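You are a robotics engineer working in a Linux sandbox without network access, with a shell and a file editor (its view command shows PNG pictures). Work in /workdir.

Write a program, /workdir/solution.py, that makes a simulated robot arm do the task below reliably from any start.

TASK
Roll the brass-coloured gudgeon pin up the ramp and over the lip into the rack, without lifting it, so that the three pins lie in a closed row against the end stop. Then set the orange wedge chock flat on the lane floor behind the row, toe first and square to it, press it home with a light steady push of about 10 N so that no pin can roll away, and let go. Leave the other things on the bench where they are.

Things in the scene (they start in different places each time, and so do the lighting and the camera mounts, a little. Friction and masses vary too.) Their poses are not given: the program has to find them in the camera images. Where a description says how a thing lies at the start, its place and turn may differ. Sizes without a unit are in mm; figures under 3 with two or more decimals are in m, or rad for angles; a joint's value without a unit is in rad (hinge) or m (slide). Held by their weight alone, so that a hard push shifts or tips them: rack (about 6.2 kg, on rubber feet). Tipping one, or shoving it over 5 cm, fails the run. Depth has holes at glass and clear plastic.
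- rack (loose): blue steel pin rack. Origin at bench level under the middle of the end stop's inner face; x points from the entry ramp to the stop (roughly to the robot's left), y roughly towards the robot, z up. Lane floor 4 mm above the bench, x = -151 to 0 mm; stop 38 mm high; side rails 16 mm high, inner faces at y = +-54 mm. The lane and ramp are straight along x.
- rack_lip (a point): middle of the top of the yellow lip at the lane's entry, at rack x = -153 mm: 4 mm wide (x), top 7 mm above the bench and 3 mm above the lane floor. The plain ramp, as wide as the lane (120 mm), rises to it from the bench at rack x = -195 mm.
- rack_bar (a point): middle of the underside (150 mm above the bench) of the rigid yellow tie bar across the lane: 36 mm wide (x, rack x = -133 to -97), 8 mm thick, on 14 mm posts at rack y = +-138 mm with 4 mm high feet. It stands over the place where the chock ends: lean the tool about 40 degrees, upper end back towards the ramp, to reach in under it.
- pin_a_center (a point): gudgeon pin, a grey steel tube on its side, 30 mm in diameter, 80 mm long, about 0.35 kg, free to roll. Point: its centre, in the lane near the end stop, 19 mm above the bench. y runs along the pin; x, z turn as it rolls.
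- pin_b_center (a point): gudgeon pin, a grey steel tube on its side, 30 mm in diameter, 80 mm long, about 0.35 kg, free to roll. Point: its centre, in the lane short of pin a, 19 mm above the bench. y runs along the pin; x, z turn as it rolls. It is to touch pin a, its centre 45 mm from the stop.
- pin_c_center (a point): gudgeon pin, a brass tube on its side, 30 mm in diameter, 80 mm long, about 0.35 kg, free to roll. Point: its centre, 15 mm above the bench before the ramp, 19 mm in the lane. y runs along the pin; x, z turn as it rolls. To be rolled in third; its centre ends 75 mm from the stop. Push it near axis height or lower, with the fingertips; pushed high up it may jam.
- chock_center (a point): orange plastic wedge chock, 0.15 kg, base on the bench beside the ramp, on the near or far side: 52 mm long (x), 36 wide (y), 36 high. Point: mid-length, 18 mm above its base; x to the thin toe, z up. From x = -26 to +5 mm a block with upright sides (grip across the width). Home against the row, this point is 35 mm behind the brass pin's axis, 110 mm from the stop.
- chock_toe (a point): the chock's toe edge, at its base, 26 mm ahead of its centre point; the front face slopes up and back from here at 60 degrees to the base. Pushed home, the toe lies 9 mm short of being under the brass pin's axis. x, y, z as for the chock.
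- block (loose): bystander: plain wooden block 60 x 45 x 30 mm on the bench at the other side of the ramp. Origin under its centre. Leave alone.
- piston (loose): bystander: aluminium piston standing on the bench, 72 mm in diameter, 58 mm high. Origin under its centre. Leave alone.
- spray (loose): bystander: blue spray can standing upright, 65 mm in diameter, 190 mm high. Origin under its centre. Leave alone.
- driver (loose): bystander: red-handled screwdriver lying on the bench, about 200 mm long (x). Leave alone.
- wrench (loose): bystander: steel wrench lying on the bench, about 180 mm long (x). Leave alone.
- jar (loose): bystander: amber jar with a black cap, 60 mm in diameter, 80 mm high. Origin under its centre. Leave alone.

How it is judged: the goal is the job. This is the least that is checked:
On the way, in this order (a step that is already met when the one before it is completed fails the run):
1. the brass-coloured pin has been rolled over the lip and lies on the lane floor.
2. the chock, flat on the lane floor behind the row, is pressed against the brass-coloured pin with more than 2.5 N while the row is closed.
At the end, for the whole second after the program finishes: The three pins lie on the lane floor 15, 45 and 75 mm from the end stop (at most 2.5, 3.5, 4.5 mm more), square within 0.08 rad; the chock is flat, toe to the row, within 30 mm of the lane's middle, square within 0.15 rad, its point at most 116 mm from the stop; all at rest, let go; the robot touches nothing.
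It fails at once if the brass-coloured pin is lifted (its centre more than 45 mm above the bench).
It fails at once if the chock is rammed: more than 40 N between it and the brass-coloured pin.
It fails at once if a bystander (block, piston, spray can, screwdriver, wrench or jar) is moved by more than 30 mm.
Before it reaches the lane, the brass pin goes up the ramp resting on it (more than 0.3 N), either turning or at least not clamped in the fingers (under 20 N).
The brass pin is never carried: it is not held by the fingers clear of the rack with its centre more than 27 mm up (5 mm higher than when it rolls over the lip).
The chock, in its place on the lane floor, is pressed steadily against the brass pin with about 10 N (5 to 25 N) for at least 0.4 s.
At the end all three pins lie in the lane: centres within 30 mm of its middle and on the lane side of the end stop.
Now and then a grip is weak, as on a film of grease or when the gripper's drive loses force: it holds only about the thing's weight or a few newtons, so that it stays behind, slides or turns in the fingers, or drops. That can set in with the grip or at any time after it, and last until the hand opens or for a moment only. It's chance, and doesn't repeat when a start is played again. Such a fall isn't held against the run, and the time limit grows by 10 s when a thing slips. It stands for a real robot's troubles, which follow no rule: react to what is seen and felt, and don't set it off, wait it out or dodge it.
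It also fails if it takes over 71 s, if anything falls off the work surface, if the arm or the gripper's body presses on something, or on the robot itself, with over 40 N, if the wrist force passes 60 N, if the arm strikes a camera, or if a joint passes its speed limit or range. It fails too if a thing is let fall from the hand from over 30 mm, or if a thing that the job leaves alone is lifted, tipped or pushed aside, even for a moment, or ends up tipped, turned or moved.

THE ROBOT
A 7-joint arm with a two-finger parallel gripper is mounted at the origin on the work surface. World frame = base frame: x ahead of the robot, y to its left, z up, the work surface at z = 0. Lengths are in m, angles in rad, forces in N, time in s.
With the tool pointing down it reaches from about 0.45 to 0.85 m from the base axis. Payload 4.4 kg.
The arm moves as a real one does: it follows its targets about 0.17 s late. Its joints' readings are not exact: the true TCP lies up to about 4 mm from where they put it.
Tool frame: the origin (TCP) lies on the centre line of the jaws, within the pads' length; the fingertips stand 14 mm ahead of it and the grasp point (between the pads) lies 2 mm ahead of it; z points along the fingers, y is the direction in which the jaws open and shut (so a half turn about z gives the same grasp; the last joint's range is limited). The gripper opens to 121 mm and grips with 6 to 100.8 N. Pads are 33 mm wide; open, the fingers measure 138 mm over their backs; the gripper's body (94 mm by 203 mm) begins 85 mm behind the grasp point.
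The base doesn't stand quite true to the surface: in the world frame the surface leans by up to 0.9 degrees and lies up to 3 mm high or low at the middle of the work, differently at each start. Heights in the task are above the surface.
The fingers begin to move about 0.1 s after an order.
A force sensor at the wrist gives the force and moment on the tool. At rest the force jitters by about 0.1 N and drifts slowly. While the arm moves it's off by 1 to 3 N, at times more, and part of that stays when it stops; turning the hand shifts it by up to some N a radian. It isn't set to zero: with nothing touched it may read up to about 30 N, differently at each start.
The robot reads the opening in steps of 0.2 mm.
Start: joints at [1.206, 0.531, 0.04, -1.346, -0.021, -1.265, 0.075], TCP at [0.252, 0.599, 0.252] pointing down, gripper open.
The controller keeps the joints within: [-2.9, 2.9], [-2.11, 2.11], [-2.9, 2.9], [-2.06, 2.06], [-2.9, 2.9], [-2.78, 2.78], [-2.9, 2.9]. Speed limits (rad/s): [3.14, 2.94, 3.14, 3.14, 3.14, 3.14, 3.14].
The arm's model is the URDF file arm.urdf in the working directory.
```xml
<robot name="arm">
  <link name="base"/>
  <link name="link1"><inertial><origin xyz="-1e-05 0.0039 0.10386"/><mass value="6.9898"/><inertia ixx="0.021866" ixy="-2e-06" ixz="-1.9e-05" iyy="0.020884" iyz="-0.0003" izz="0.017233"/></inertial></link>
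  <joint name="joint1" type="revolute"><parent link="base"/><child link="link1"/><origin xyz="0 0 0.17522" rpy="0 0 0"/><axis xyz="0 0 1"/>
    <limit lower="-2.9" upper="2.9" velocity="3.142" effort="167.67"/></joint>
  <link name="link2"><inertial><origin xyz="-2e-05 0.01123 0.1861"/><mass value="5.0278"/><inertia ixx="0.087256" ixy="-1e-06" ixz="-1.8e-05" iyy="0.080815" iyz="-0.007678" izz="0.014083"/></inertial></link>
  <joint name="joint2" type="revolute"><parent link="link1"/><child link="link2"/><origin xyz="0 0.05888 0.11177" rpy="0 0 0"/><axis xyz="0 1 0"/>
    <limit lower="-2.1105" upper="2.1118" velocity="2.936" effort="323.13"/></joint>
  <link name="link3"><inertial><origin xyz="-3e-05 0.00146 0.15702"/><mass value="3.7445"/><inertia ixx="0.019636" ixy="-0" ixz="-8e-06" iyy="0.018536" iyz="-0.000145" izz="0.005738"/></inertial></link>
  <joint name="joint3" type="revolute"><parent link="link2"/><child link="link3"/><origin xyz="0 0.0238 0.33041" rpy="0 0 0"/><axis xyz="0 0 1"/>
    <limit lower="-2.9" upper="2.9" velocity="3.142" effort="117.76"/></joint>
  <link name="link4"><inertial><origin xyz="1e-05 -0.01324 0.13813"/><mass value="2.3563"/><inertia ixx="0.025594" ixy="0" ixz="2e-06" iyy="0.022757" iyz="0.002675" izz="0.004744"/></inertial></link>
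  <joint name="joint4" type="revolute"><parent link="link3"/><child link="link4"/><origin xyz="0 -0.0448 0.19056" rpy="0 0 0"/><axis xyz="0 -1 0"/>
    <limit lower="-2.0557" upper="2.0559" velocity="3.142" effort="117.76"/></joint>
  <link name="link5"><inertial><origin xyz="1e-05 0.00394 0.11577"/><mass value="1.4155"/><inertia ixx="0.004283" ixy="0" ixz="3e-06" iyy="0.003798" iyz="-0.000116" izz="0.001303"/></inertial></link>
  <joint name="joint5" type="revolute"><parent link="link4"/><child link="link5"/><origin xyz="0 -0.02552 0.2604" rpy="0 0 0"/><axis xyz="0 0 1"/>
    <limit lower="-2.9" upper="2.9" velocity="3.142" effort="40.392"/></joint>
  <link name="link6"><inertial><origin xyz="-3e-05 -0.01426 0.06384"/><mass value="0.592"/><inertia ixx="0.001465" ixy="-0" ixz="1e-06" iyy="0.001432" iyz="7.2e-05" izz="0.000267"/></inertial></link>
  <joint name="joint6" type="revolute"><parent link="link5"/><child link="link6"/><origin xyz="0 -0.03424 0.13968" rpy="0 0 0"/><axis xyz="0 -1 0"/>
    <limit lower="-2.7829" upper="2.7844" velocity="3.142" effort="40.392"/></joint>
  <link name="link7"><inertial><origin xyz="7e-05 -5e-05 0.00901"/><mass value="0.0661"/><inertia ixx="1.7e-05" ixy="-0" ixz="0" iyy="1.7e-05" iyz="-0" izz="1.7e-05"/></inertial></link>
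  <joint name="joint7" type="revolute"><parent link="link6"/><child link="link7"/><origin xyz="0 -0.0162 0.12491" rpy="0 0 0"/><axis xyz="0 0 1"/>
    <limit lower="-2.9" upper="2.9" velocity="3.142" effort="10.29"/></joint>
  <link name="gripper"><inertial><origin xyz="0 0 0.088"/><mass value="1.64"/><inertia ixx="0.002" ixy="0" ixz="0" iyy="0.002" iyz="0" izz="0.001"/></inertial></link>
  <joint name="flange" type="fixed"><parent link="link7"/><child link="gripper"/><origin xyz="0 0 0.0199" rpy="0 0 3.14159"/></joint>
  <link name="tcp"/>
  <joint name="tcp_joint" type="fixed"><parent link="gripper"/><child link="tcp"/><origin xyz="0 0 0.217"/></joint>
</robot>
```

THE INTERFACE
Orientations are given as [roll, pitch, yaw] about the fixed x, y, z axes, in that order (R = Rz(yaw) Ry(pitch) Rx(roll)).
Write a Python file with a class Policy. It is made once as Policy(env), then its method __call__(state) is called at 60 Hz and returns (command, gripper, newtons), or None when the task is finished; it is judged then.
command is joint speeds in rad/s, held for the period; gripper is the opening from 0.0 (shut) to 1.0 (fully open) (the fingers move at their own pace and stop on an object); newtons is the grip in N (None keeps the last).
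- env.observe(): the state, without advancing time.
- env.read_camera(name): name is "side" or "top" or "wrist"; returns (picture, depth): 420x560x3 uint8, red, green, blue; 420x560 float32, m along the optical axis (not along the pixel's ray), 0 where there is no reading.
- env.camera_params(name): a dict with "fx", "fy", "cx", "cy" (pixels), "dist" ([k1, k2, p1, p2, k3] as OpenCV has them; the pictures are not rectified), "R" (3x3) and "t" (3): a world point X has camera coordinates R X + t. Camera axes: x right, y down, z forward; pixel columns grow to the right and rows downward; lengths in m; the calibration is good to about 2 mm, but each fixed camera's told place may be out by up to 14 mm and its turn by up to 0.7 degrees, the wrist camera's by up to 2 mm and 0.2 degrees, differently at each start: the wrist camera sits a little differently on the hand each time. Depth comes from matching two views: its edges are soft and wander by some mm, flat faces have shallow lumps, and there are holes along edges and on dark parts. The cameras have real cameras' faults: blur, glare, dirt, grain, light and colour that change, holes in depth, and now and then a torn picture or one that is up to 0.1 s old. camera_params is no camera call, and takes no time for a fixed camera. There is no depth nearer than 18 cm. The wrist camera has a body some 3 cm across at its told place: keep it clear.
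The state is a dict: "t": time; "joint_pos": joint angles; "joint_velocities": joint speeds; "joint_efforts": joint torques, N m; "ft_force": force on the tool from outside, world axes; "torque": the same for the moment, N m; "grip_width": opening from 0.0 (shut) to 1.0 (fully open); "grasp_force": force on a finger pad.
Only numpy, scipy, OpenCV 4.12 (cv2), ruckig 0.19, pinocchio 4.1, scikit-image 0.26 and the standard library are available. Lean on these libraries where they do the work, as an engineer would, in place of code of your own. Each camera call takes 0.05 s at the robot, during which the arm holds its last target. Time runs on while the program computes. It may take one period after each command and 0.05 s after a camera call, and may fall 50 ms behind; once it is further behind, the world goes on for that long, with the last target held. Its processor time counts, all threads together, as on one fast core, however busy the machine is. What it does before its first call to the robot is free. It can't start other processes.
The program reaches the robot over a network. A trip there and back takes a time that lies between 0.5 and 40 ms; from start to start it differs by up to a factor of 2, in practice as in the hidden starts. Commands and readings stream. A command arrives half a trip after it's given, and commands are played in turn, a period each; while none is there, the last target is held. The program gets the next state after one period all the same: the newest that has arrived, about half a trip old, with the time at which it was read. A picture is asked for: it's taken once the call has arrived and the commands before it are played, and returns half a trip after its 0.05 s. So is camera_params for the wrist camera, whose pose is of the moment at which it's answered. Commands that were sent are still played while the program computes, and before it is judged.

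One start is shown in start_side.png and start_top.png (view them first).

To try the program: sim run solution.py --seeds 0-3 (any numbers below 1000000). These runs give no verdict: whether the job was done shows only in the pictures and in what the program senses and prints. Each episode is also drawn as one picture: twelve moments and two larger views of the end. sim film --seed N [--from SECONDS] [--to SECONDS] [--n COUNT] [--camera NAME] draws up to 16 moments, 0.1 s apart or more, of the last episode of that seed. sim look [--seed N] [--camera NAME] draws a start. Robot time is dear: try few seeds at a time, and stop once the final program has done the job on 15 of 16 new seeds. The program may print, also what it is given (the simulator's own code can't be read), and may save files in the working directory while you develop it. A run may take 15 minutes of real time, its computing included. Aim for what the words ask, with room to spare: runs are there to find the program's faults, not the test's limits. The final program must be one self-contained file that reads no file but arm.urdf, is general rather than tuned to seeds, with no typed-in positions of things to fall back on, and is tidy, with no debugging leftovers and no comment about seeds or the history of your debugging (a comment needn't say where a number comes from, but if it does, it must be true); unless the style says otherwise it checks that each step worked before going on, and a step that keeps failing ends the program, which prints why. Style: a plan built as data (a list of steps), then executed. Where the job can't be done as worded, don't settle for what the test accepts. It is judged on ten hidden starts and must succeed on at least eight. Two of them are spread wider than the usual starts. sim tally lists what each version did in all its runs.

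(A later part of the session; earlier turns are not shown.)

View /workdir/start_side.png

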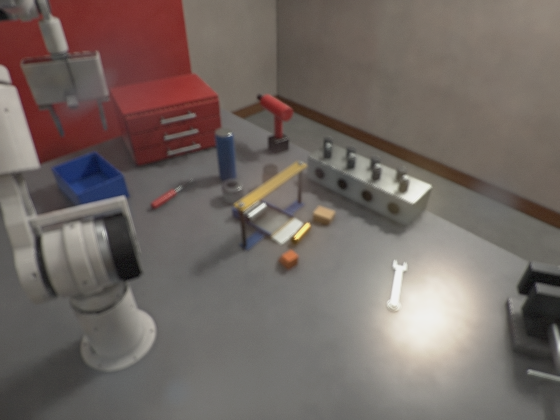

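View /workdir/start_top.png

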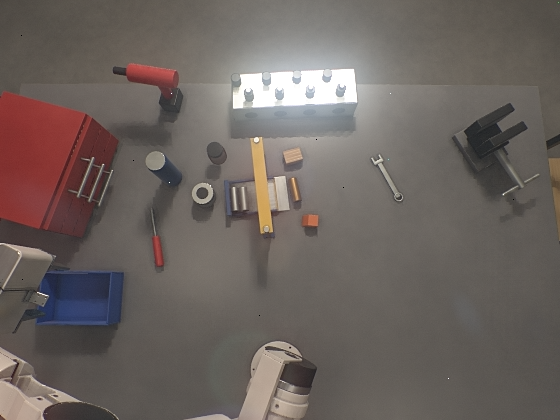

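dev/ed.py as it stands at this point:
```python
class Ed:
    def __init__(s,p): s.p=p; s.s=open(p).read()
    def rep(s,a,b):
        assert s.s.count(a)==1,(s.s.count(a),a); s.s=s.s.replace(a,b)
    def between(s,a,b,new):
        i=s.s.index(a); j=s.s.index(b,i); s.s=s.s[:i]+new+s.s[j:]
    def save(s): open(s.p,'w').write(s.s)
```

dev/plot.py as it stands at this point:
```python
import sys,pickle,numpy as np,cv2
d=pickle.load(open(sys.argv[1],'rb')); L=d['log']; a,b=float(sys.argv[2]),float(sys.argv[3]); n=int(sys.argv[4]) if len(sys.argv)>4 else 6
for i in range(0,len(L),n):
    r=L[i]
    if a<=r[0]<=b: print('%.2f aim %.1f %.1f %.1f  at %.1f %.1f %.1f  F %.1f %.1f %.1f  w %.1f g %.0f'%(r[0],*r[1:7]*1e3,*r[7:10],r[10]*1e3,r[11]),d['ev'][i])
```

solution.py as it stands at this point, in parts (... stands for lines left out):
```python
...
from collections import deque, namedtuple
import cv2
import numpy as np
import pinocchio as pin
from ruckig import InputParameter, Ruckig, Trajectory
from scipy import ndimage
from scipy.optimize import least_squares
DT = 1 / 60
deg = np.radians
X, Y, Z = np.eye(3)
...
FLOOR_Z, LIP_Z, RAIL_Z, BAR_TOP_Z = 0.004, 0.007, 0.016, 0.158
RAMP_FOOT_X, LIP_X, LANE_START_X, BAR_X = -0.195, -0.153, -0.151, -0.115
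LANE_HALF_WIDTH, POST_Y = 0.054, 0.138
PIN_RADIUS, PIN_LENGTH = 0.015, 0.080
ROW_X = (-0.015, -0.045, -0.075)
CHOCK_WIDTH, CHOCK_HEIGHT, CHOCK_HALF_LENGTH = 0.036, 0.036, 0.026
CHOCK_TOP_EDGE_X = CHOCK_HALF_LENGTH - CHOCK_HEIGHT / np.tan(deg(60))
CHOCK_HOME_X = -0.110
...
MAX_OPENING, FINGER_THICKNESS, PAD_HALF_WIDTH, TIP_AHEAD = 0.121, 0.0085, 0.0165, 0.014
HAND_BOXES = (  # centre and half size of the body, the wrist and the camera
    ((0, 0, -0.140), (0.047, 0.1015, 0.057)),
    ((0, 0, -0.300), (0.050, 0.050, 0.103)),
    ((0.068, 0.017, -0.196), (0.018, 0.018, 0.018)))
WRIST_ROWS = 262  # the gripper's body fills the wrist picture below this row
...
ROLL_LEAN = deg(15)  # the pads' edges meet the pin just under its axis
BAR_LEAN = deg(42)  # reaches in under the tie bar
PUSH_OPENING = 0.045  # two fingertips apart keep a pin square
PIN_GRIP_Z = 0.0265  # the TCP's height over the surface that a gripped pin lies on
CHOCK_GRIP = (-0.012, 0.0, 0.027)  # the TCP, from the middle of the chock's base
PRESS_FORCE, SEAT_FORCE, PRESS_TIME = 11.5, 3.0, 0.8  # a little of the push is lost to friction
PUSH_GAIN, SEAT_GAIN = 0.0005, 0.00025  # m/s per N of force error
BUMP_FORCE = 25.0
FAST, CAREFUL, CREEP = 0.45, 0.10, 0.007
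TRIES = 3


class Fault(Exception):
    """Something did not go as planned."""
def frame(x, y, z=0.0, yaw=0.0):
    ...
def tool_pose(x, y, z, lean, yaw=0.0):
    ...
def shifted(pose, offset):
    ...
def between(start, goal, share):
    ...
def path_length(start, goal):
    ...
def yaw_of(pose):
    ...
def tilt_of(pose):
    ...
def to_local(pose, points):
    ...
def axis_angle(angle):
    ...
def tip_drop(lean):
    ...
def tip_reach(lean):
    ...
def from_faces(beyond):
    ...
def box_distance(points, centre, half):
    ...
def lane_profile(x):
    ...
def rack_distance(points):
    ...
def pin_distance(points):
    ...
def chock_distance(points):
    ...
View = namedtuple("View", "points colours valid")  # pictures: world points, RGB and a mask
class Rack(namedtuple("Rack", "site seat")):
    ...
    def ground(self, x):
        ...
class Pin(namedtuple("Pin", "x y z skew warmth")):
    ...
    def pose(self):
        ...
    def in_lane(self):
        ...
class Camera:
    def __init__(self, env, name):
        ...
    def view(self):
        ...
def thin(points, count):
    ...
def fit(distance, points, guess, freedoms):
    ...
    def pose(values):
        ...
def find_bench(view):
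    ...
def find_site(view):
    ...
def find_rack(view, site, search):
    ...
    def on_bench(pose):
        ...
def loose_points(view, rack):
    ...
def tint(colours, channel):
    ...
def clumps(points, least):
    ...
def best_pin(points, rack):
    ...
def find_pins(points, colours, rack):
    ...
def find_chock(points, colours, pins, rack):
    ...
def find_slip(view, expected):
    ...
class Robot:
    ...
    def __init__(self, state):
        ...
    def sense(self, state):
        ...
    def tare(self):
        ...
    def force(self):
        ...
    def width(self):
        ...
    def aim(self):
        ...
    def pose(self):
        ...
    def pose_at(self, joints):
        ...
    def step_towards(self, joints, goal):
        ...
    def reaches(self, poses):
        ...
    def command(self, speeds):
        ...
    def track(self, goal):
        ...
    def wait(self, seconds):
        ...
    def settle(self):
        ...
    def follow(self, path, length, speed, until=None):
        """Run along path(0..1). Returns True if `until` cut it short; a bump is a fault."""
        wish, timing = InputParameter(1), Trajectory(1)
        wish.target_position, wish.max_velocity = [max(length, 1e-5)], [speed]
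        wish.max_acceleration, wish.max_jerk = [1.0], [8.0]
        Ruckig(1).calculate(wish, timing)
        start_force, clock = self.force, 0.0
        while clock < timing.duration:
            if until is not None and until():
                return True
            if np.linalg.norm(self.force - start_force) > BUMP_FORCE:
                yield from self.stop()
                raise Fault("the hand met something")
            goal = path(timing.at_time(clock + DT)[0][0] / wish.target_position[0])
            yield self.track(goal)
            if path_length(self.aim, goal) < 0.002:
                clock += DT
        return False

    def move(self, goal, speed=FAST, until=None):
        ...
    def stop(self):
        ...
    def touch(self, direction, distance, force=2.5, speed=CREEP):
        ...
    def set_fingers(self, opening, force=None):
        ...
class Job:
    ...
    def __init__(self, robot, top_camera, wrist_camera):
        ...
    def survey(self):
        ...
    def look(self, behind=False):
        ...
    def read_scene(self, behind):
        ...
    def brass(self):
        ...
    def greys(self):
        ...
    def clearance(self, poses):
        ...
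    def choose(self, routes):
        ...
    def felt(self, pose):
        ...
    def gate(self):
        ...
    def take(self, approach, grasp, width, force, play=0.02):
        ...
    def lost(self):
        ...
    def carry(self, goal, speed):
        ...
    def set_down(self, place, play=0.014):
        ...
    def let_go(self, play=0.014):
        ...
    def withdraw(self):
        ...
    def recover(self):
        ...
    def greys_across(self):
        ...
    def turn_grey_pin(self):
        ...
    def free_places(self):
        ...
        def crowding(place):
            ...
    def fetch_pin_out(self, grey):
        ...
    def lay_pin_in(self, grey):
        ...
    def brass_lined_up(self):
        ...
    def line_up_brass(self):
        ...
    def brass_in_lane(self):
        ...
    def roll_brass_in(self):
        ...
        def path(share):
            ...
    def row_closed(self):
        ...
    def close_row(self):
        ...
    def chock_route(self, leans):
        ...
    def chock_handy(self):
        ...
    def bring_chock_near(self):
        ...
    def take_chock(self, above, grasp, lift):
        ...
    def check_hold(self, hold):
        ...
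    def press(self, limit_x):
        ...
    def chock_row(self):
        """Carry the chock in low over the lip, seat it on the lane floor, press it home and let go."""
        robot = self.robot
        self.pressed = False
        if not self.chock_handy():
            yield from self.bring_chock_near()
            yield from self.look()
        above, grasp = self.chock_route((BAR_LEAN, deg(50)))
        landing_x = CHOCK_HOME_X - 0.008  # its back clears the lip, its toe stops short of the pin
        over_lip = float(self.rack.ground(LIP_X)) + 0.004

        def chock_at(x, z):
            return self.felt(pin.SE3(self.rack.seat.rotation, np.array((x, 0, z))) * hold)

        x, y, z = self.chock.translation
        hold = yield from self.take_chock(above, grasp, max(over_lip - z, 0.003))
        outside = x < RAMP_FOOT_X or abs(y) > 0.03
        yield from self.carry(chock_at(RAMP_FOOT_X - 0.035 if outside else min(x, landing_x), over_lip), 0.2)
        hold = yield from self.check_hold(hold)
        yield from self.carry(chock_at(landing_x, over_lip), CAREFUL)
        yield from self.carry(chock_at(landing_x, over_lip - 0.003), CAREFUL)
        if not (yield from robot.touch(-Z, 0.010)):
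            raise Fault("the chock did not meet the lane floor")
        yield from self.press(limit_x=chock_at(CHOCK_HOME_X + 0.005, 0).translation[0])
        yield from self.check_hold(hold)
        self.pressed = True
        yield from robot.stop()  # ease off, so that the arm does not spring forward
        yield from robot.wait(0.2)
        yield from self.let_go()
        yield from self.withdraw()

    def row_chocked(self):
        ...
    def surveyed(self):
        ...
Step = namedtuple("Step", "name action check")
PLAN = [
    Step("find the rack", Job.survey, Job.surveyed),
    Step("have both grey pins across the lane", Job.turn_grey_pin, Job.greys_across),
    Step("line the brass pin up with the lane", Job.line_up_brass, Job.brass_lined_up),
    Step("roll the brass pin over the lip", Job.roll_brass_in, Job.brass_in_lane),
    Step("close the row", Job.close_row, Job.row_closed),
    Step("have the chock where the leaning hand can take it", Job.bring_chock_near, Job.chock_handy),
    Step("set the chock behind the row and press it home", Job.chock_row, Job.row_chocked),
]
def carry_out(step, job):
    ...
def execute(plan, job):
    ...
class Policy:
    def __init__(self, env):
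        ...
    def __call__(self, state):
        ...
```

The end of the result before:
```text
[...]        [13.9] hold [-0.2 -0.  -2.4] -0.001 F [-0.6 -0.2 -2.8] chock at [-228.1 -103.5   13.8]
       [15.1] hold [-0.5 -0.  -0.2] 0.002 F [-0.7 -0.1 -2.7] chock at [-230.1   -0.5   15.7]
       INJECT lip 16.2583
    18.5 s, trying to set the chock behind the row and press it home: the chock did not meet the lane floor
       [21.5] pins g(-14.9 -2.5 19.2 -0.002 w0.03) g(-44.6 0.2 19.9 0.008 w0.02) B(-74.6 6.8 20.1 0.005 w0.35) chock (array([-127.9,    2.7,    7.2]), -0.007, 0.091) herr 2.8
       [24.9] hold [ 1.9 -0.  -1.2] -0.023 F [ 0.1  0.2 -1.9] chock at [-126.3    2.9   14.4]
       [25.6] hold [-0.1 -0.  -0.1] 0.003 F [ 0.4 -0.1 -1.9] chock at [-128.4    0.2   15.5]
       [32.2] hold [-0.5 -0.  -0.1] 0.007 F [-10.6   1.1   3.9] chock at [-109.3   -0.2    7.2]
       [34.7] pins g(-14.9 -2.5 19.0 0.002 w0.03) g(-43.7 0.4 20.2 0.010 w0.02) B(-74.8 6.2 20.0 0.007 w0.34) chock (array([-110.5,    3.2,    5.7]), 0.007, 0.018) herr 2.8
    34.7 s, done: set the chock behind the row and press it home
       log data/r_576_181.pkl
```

```bash
cd /workdir; python - <<'E'
import sys; sys.path.insert(0,'dev')
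from ed import Ed
e=Ed('solution.py')
e.rep("BUMP_FORCE = 25.0","BUMP_FORCE = 13.0  # a change of force that no move is meant to meet")
e.rep("""        yield from self.carry(chock_at(landing_x, over_lip), CAREFUL)
        yield from self.carry(chock_at(landing_x, over_lip - 0.003), CAREFUL)
        if not (yield from robot.touch(-Z, 0.010)):
""","""        yield from self.carry(chock_at(landing_x, over_lip), CAREFUL)
        yield from self.carry(chock_at(landing_x, over_lip - 0.003), CAREFUL)
        hold = yield from self.check_hold(hold)
        if not (yield from robot.touch(-Z, 0.010)):
""")
# a rise of force is a bump; the relief of one is not
e.rep("""            if np.linalg.norm(self.force - start_force) > BUMP_FORCE:
""","""            backing_off = self.force @ (path(1).translation - path(0).translation) > 0
            if np.linalg.norm(self.force - start_force) > BUMP_FORCE and not backing_off:
""") if 0 else None
e.save()
E
. dev/t.sh; t 4 ramp 0.3; python dev/plot.py data/r_57[56]_18[12].pkl 0 0 2>/dev/null; cp $(ls -t data/r_* | head -1) data/ramp.pkl; python dev/plot.py data/ramp.pkl 15.6 21 6 | cut -c1-130;  t 14 pinout 99; t 14 pinover 99
```

```text
seed 4: ran (34.48 s, 0.59 s of it while the program computed)
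  peaks (forces smoothed over 0.04 s; joint_speed as a share of its limit): {'wrist_N': 22.64, 'joint_speed': 0.74}
       [3.3] pins g(-14.9 -2.4 19.2 0.004 w0.02) g(-44.8 0.5 19.9 -0.006 w0.02) B(-227.8 5.7 14.8 -0.032 w0.33) chock (array([-227.9, -103.6,   -0.1]), 0.074, 0.0) herr 0.0
       [10.5] pins g(-14.6 -1.9 19.1 0.008 w0.03) g(-43.9 0.9 20.0 0.005 w0.01) B(-74.4 6.8 20.2 0.000 w0.34) chock (array([-227.5, -103.7,   -0.2]), 0.073, 0.0) herr 2.8
       [13.8] hold [-0.3  0.  -2.3] 0.003 F [-0.1 -0.  -2.9] chock at [-227.9 -103.8   13.9]
       [15.0] hold [-0.7  0.  -0.1] -0.001 F [-0.3  0.  -2.9] chock at [-230.3   -0.5   15.7]
       INJECT ramp 15.9
    17.3 s, trying to set the chock behind the row and press it home: the chock has slipped in the fingers
       [19.4] pins g(-14.6 -2.3 19.1 0.001 w0.03) g(-43.9 0.4 20.1 0.009 w0.01) B(-74.6 6.9 20.1 0.002 w0.35) chock (array([-149.2,    2.8,   10.3]), 0.022, 0.159) herr 2.8
       [22.6] hold [ 0.6 -0.  -1.7] -0.003 F [-0.1  0.1 -3.1] chock at [-148.6    2.6   14.2]
       [23.5] hold [-0.6 -0.  -0.2] 0.003 F [-0.3  0.1 -3. ] chock at [-149.4    0.    16. ]
       [24.7] hold [ 0.5 -0.   0.2] -0.004 F [-0.1  0.  -2.8] chock at [-117.9   -0.1   13.3]
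       [30.5] hold [-0.1 -0.  -0.1] 0.006 F [-10.5   1.2   3.7] chock at [-109.4   -0.3    7.1]
       [33.0] pins g(-14.6 -2.6 19.1 0.011 w0.03) g(-43.9 0.2 20.2 0.005 w0.01) B(-74.6 6.7 20.1 0.001 w0.34) chock (array([-110. ,    2.5,    5.8]), 0.007, 0.013) herr 2.8
    33.0 s, done: set the chock behind the row and press it home
       log data/r_576_181.pkl
15.63 aim -194.2 0.0 45.4  at -211.8 -0.0 45.5  F -0.2 0.2 -2.7  w 35.7 g 50 chock_row/carry/move/follow
15.73 aim -184.2 0.0 45.4  at -201.4 -0.1 45.6  F -0.6 0.1 -2.8  w 35.7 g 50 chock_row/carry/move/follow
15.83 aim -174.2 0.0 45.4  at -191.4 -0.1 45.5  F -0.2 0.6 -3.0  w 35.7 g 50 chock_row/carry/move/follow
15.93 aim -164.2 0.0 45.4  at -180.7 -0.2 45.6  F -0.5 -0.1 -2.9  w 35.9 g 6 chock_row/carry/move/follow
16.03 aim -154.2 0.0 45.4  at -170.5 -0.1 45.7  F -0.8 0.3 -1.8  w 36.9 g 0 chock_row/carry/move/follow
16.13 aim -144.2 0.0 45.4  at -160.9 -0.2 45.7  F -0.4 -0.0 -1.2  w 37.7 g 0 chock_row/carry/move/follow
16.23 aim -134.4 0.0 45.4  at -151.3 -0.1 45.6  F -0.4 0.6 -1.1  w 37.7 g 0 chock_row/carry/move/follow
16.33 aim -129.1 0.0 45.4  at -141.5 -0.1 45.5  F -0.5 -0.0 -1.2  w 37.0 g 0 chock_row/carry/move/follow
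16.43 aim -128.7 0.0 45.4  at -133.7 -0.3 46.2  F -3.5 0.4 8.7  w 34.7 g 50 chock_row/carry/move/follow
16.53 aim -128.7 0.0 43.9  at -130.2 -0.6 46.6  F -4.2 0.2 9.6  w 34.7 g 50 chock_row/carry/move/follow
16.63 aim -128.7 0.0 42.4  at -129.4 -0.7 46.6  F -5.2 1.0 11.4  w 34.7 g 50 chock_row/carry/move/follow
16.73 aim -128.7 0.0 42.4  at -128.9 -0.8 46.1  F -4.3 2.8 17.7  w 34.9 g 50 chock_row/seen_hold/check_hold/settle/wait
16.83 aim -128.7 0.0 42.4  at -128.5 -0.8 45.7  F -4.5 3.1 20.5  w 34.9 g 50 chock_row/seen_hold/check_hold/settle/wait
16.93 aim -128.7 0.0 42.4  at -128.5 -0.8 45.7  F -4.6 3.4 21.1  w 34.9 g 50 chock_row/seen_hold/check_hold/settle/wait
17.09 aim -128.7 0.0 42.4  at -128.5 -0.8 45.7  F -4.6 3.7 20.9  w 34.9 g 50 chock_row/seen_hold/check_hold/wait
17.24 aim -128.7 0.0 42.4  at -128.5 -0.8 45.7  F -4.4 3.7 20.8  w 34.9 g 50 chock_row/seen_hold/check_hold/wait
17.34 aim -128.7 0.0 42.4  at -128.5 -0.8 45.7  F -4.5 3.7 20.9  w 34.9 g 50 recover/let_go/set_fingers/wait
17.44 aim -128.7 0.0 42.4  at -129.0 -1.2 44.4  F -0.4 0.1 -1.1  w 40.0 g 0 recover/let_go/set_fingers/wait
17.54 aim -128.8 0.0 42.6  at -128.8 -0.6 43.2  F 0.1 0.1 -1.0  w 43.6 g 0 recover/withdraw/move/follow
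17.64 aim -131.8 0.0 45.6  at -128.9 -0.2 42.7  F -0.3 -0.0 -1.0  w 43.9 g 0 recover/withdraw/move/follow
17.74 aim -141.4 0.0 55.2  at -129.2 0.5 43.1  F 0.5 -0.4 -1.6  w 44.1 g 0 recover/withdraw/move/follow
17.84 aim -155.0 0.0 68.8  at -133.5 1.4 48.0  F 0.6 0.4 -1.6  w 44.1 g 0 recover/withdraw/move/follow
17.94 aim -167.0 0.0 80.8  at -144.3 0.9 58.6  F 1.1 0.2 -1.7  w 44.1 g 0 recover/withdraw/move/follow
18.04 aim -172.9 0.0 86.6  at -157.5 0.1 71.3  F -0.7 -0.1 -0.0  w 44.1 g 0 recover/withdraw/move/follow
18.14 aim -173.7 0.0 87.4  at -167.9 -0.4 81.3  F -1.0 -0.4 0.2  w 44.1 g 0 recover/withdraw/move/follow
18.24 aim -175.0 0.0 87.7  at -172.4 -0.5 85.9  F -1.2 -0.1 -0.4  w 44.1 g 0 recover/look/move/follow
18.34 aim -183.5 0.0 89.8  at -173.5 0.0 87.0  F -0.2 -0.1 -1.2  w 44.9 g 0 recover/look/move/follow
18.44 aim -201.8 0.0 94.1  at -177.2 0.5 87.8  F 0.7 0.3 -1.1  w 45.1 g 0 recover/look/move/follow
18.54 aim -229.6 0.0 100.6  at -188.8 0.7 90.4  F 1.1 0.0 -1.5  w 45.1 g 0 recover/look/move/follow
18.64 aim -262.8 0.0 108.5  at -209.9 0.4 95.5  F 1.3 0.1 -1.2  w 45.1 g 0 recover/look/move/follow
18.74 aim -293.9 0.0 115.8  at -238.7 -0.0 102.5  F 0.3 -0.4 -1.1  w 45.1 g 0 recover/look/move/follow
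18.84 aim -316.4 0.0 121.1  at -270.5 -0.3 110.2  F -0.9 0.1 -1.8  w 45.1 g 0 recover/look/move/follow
18.94 aim -329.2 0.0 124.1  at -298.8 -0.4 117.0  F -1.4 -0.0 0.2  w 45.1 g 0 recover/look/move/follow
19.04 aim -332.9 0.0 125.0  at -318.8 -0.3 121.8  F -1.4 -0.0 0.3  w 45.1 g 0 recover/look/move/follow
19.14 aim -333.0 0.0 125.0  at -328.9 -0.1 124.1  F -1.4 0.0 -0.4  w 45.1 g 0 recover/look/settle/wait
19.24 aim -333.0 0.0 125.0  at -331.7 0.1 124.6  F -0.5 0.2 -0.4  w 45.1 g 0 recover/look/settle/wait
19.34 aim -333.0 0.0 125.0  at -332.3 0.2 124.7  F -0.3 0.1 -0.5  w 45.1 g 0 recover/look/settle/wait
19.62 aim -332.7 0.2 125.0  at -332.5 0.3 124.9  F -0.1 0.1 -0.5  w 45.1 g 0 chock_row/take_chock/take/move/follow
19.72 aim -328.7 0.3 123.5  at -332.5 0.3 124.9  F -0.2 0.1 -0.4  w 46.9 g 0 chock_row/take_chock/take/move/follow
19.82 aim -315.9 0.5 118.5  at -332.3 0.2 125.0  F -0.6 0.5 -0.1  w 54.7 g 0 chock_row/take_chock/take/move/follow
19.92 aim -293.9 0.9 109.8  at -325.2 -0.4 123.1  F -1.7 -0.4 0.9  w 55.9 g 0 chock_row/take_chock/take/move/follow
20.02 aim -265.6 1.4 98.7  at -308.9 -0.1 116.8  F -1.4 -0.4 0.6  w 56.0 g 0 chock_row/take_chock/take/move/follow
20.12 aim -238.2 1.9 88.0  at -285.5 0.4 107.1  F -0.9 -0.2 -0.1  w 56.0 g 0 chock_row/take_chock/take/move/follow
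20.22 aim -218.3 2.2 80.2  at -258.8 1.0 96.0  F -0.1 -0.9 -0.2  w 56.0 g 0 chock_row/take_chock/take/move/follow
20.32 aim -207.8 2.4 76.0  at -234.7 1.9 85.8  F -0.3 0.1 -1.1  w 56.0 g 0 chock_row/take_chock/take/move/follow
20.42 aim -205.3 2.5 75.0  at -217.7 2.7 78.6  F 0.7 -0.5 -2.4  w 56.0 g 0 chock_row/take_chock/take/move/follow
20.52 aim -205.3 2.5 75.0  at -209.4 2.9 75.3  F 0.2 0.3 -1.9  w 56.0 g 0 chock_row/take_chock/take/set_fingers/wait
20.62 aim -205.3 2.5 75.0  at -207.0 2.5 75.1  F -0.3 -0.0 -1.6  w 56.0 g 0 chock_row/take_chock/take/move/follow
20.72 aim -203.8 2.5 73.6  at -206.3 2.2 75.5  F -0.4 0.1 -1.2  w 56.0 g 0 chock_row/take_chock/take/move/follow
20.82 aim -197.6 2.5 67.9  at -205.5 2.3 75.5  F -0.6 0.1 -0.9  w 56.0 g 0 chock_row/take_chock/take/move/follow
20.92 aim -190.3 2.5 61.1  at -202.8 2.1 72.5  F -1.1 0.3 -0.7  w 56.0 g 0 chock_row/take_chock/take/move/follow
seed 14: ran (18.89 s, 0.9 s of it while the program computed)
  peaks (forces smoothed over 0.04 s; joint_speed as a share of its limit): {'wrist_N': 7.22, 'joint_speed': 0.79}
       [3.5] pins g(-14.9 0.9 19.4 0.014 w-0.01) g(-97.1 13.2 20.4 1.490 w0.00) B(-223.5 4.5 15.1 0.004 w0.32) chock (array([-241.7, -104.8,    0. ]), -0.131, 0.0) herr 0.0
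       [4.8] pins B(-223.7 4.8 15.1 0.010 w0.31) chock (array([-241.7, -104.8,    0. ]), -0.131, 0.0) herr 0.0
       INJECT pinout 9.0083
    12.8 s, trying to have both grey pins across the lane: it did not come to rest on anything
       [15.5] pins g(-15.0 0.7 19.4 0.007 w-0.00) chock (array([-241.8, -104.4,    0.1]), -0.114, 0.0) herr 0.0
       [15.8] pins g(-14.9 0.9 19.4 0.016 w-0.00) chock (array([-242. , -104.2,    0.1]), -0.12, 0.0) herr 0.0
       [16.0] pins g(-15.0 1.2 19.3 0.007 w-0.00) chock (array([-241.9, -104.4,    0.1]), -0.113, 0.0) herr 0.0
    16.3 s, trying to have both grey pins across the lane: the brass pin is not in view
       [16.8] pins g(-15.1 1.5 19.4 0.007 w-0.00) chock (array([-242.1, -103.9,    0.2]), -0.107, 0.0) herr 0.0
       [17.1] pins g(-15.2 1.0 19.4 0.009 w-0.01) chock (array([-242.1, -104.5,    0.2]), -0.116, 0.0) herr 0.0
       [17.3] pins g(-15.1 0.8 19.3 0.015 w-0.01) g(-223.3 2.3 17.0 1.565 w0.01) chock (array([-241.8, -104.5,    0.1]), -0.114, 0.0) herr 0.0
    17.6 s, trying to have both grey pins across the lane: the brass pin is not in view
    Gave up, could not have both grey pins across the lane: the brass pin is not in view
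       log data/r_500_10.pkl
seed 14: ran (29.82 s, 1.44 s of it while the program computed)
  peaks (forces smoothed over 0.04 s; joint_speed as a share of its limit): {'wrist_N': 16.41, 'joint_speed': 0.79}
       [3.6] pins g(-15.0 1.2 19.4 0.003 w-0.01) g(-96.8 13.2 20.3 1.492 w0.00) B(-223.5 4.9 15.0 0.007 w0.32) chock (array([-241.8, -104.7,    0. ]), -0.107, 0.0) herr 0.0
       [4.8] pins B(-223.6 4.8 15.0 0.013 w0.31) chock (array([-241.8, -104.7,    0. ]), -0.107, 0.0) herr 0.0
       [15.0] pins B(-223.6 4.7 15.0 0.014 w0.31) g(-310.7 -2.8 14.9 0.663 w0.01) chock (array([-241.8, -104.7,    0. ]), -0.107, 0.0) herr 0.0
       INJECT pinover 19.125
    22.2 s, trying to have both grey pins across the lane: it did not come to rest on anything
       [25.2] pins g(-15.0 1.8 19.3 0.012 w0.01) g(-44.7 7.9 19.9 -0.001 w0.01) chock (array([-242.1, -104.6,    0.1]), -0.134, 0.0) herr 0.0
       [25.4] pins g(-14.9 0.7 19.2 -0.003 w0.02) g(-44.4 8.3 19.8 0.004 w0.01) chock (array([-242.1, -104.5,    0.1]), -0.102, 0.0) herr 0.0
       [25.7] pins g(-15.0 1.7 19.3 0.005 w0.02) g(-44.5 8.4 19.8 0.000 w0.00) chock (array([-242.1, -104.7,    0.2]), -0.132, 0.0) herr 0.0
    26.0 s, trying to line the brass pin up with the lane: the brass pin is not in view
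       [26.5] pins g(-15.0 0.4 19.2 0.003 w0.03) g(-44.2 7.8 20.0 0.007 w0.01) chock (array([-241.9, -104.6,    0.2]), -0.12, 0.0) herr 0.0
       [26.7] pins g(-14.9 1.0 19.4 0.012 w0.02) g(-44.5 7.8 19.9 0.006 w0.00) chock (array([-242.1, -104.6,    0.2]), -0.124, 0.0) herr 0.0
       [27.0] pins g(-14.8 0.3 19.3 0.001 w0.02) g(-44.5 8.1 19.7 0.003 w0.00) chock (array([-241.9, -104.5,    0.1]), -0.125, 0.0) herr 0.0
    27.3 s, trying to line the brass pin up with the lane: the brass pin is not in view
       [27.7] pins g(-15.2 1.4 19.3 0.003 w0.02) g(-44.5 7.7 20.0 -0.001 w0.00) chock (array([-242.1, -104.6,    0.1]), -0.127, 0.0) herr 0.0
       [27.9] pins g(-14.9 1.8 19.3 0.002 w0.02) g(-44.5 8.5 19.8 -0.003 w0.01) chock (array([-241.8, -104.2,    0.2]), -0.094, 0.0) herr 0.0
       [28.2] pins g(-14.9 1.5 19.3 -0.001 w0.02) g(-44.3 7.9 19.8 0.007 w0.00) chock (array([-242. , -104.6,    0.1]), -0.122, 0.0) herr 0.0
    28.5 s, trying to line the brass pin up with the lane: the brass pin is not in view
    Gave up, could not line the brass pin up with the lane: the brass pin is not in view
       log data/r_502_10.pkl
```

```bash
cd /workdir; python - <<'E'
import pickle,cv2,numpy as np
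R=[]
for f in('r_500_10','r_502_10'):
    V=pickle.load(open(f'data/{f}.pkl','rb'))['views']; R.append(np.hstack([V[i][2]['colours'][:,:,::-1] for i in(-9,-6,-1)]))
cv2.imwrite('pics/a.png',np.vstack(R))
E
sim film --seed 14 --from 18.8 --to 26 --n 12 --camera side
```

View /workdir/pics/a.png

```text
picture: /workdir/pics/part_1_14.png
Traceback (most recent call last):
  File "<stdin>", line 4, in <module>
ValueError: all the input array dimensions except for the concatenation axis must match exactly, but along dimension 0, the array at index 0 has size 420 and the array at index 1 has size 262
```

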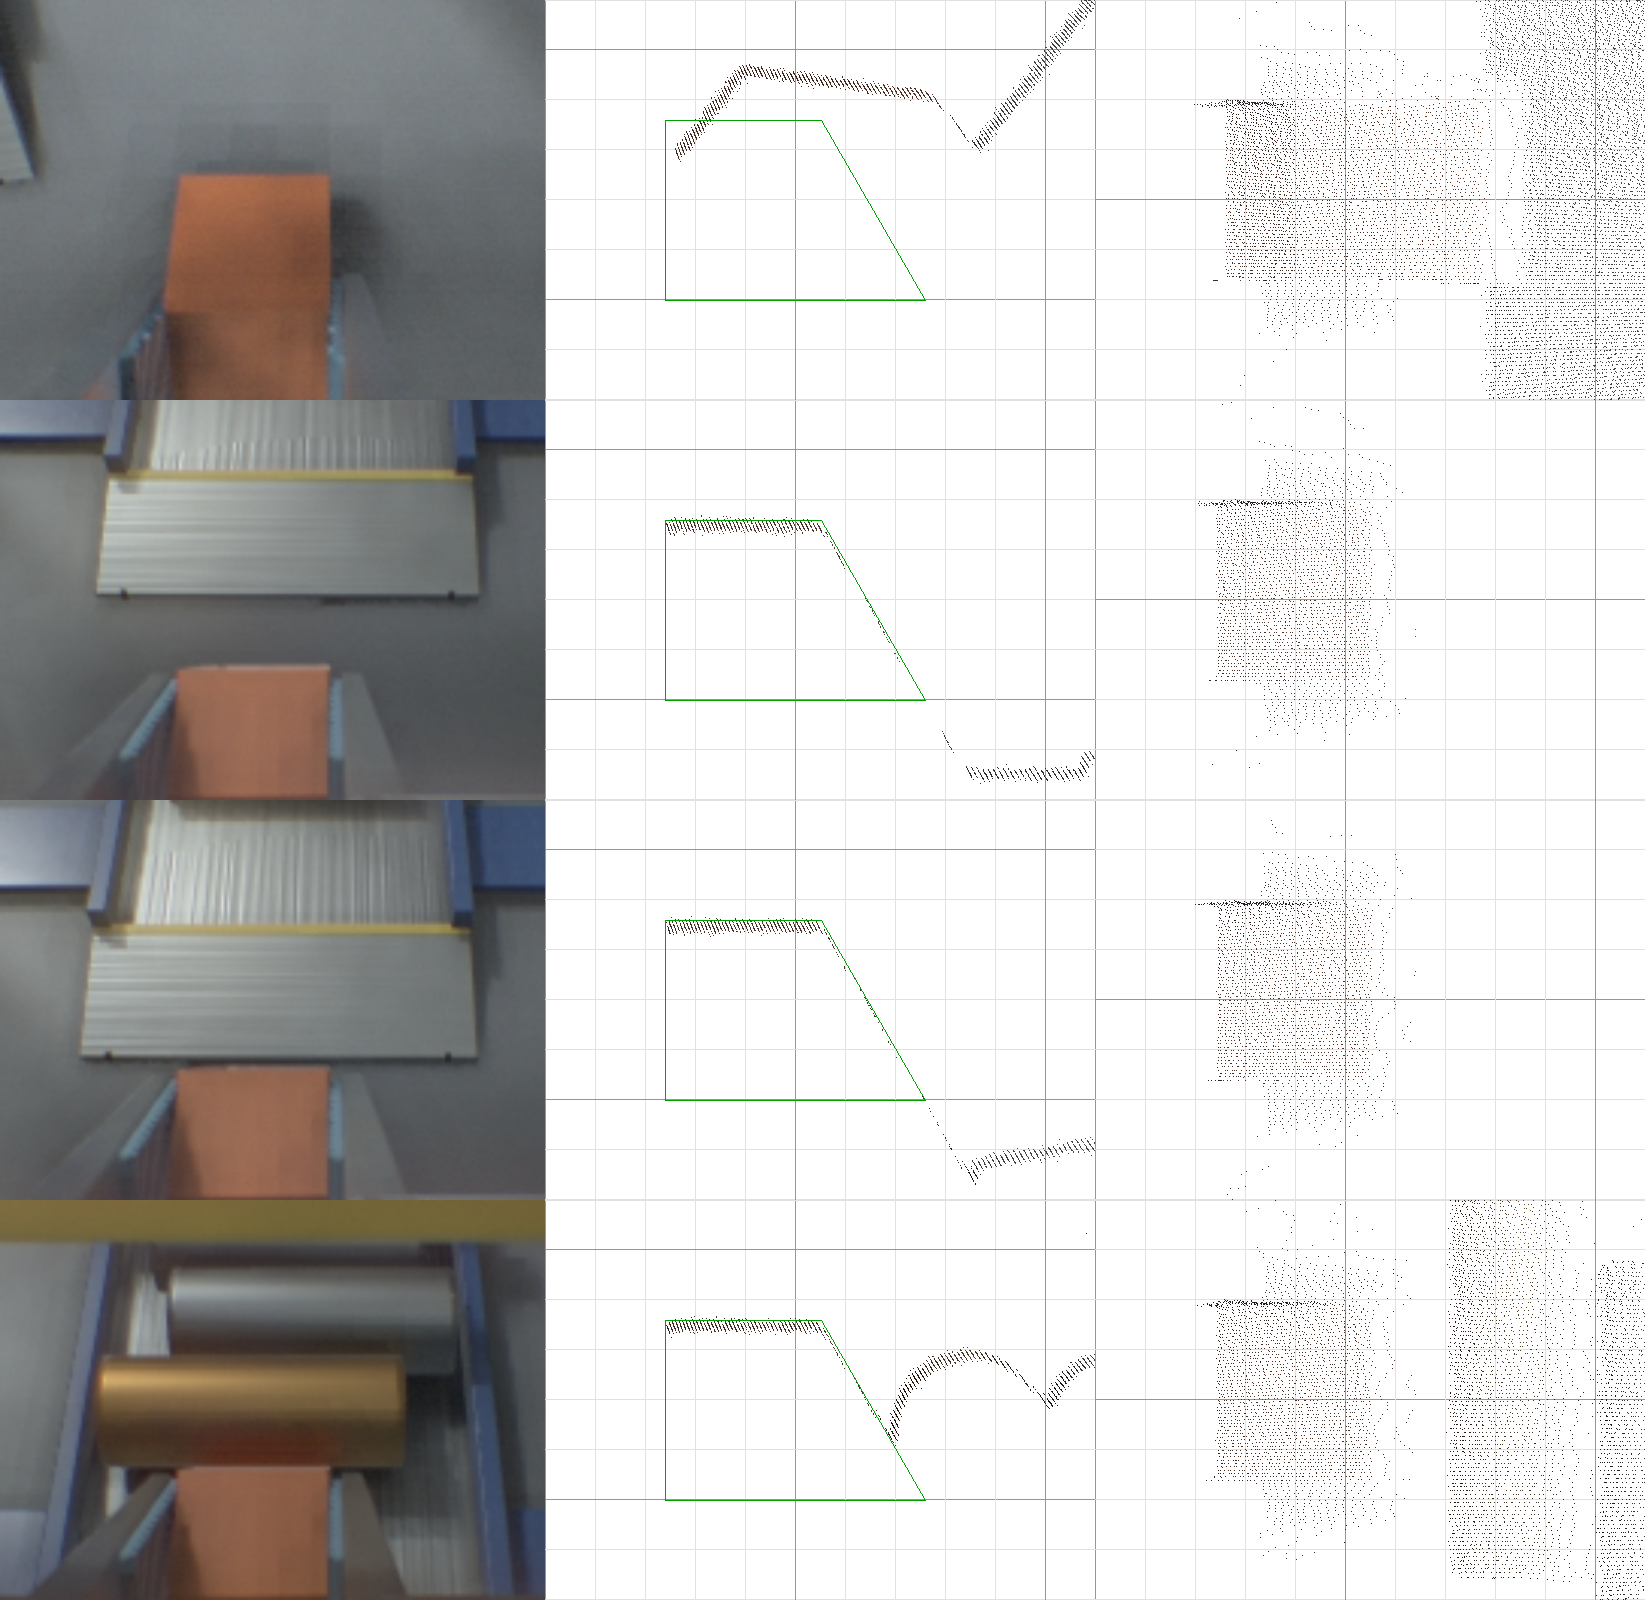

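```bash
cd /workdir; python - <<'E'
import pickle,cv2,numpy as np
R=[]
for f in('r_500_10','r_502_10'):
    V=pickle.load(open(f'data/{f}.pkl','rb'))['views']; R.append(np.hstack([V[i][2]['colours'][:262,:,::-1] for i in(-6,-1)]))
cv2.imwrite('pics/b.png',np.vstack(R))
E
ls -la data/r_50*
```

View /workdir/pics/b.png

View /workdir/pics/part_1_14.png

```text
-rw-r--r-- 1 agent agent 22730970 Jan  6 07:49 data/r_500_10.pkl
-rw-r--r-- 1 agent agent 32242134 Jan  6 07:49 data/r_502_10.pkl
-rw-r--r-- 1 agent agent 25412382 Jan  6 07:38 data/r_503_11.pkl
-rw-r--r-- 1 agent agent 27816274 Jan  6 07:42 data/r_509_121.pkl
```

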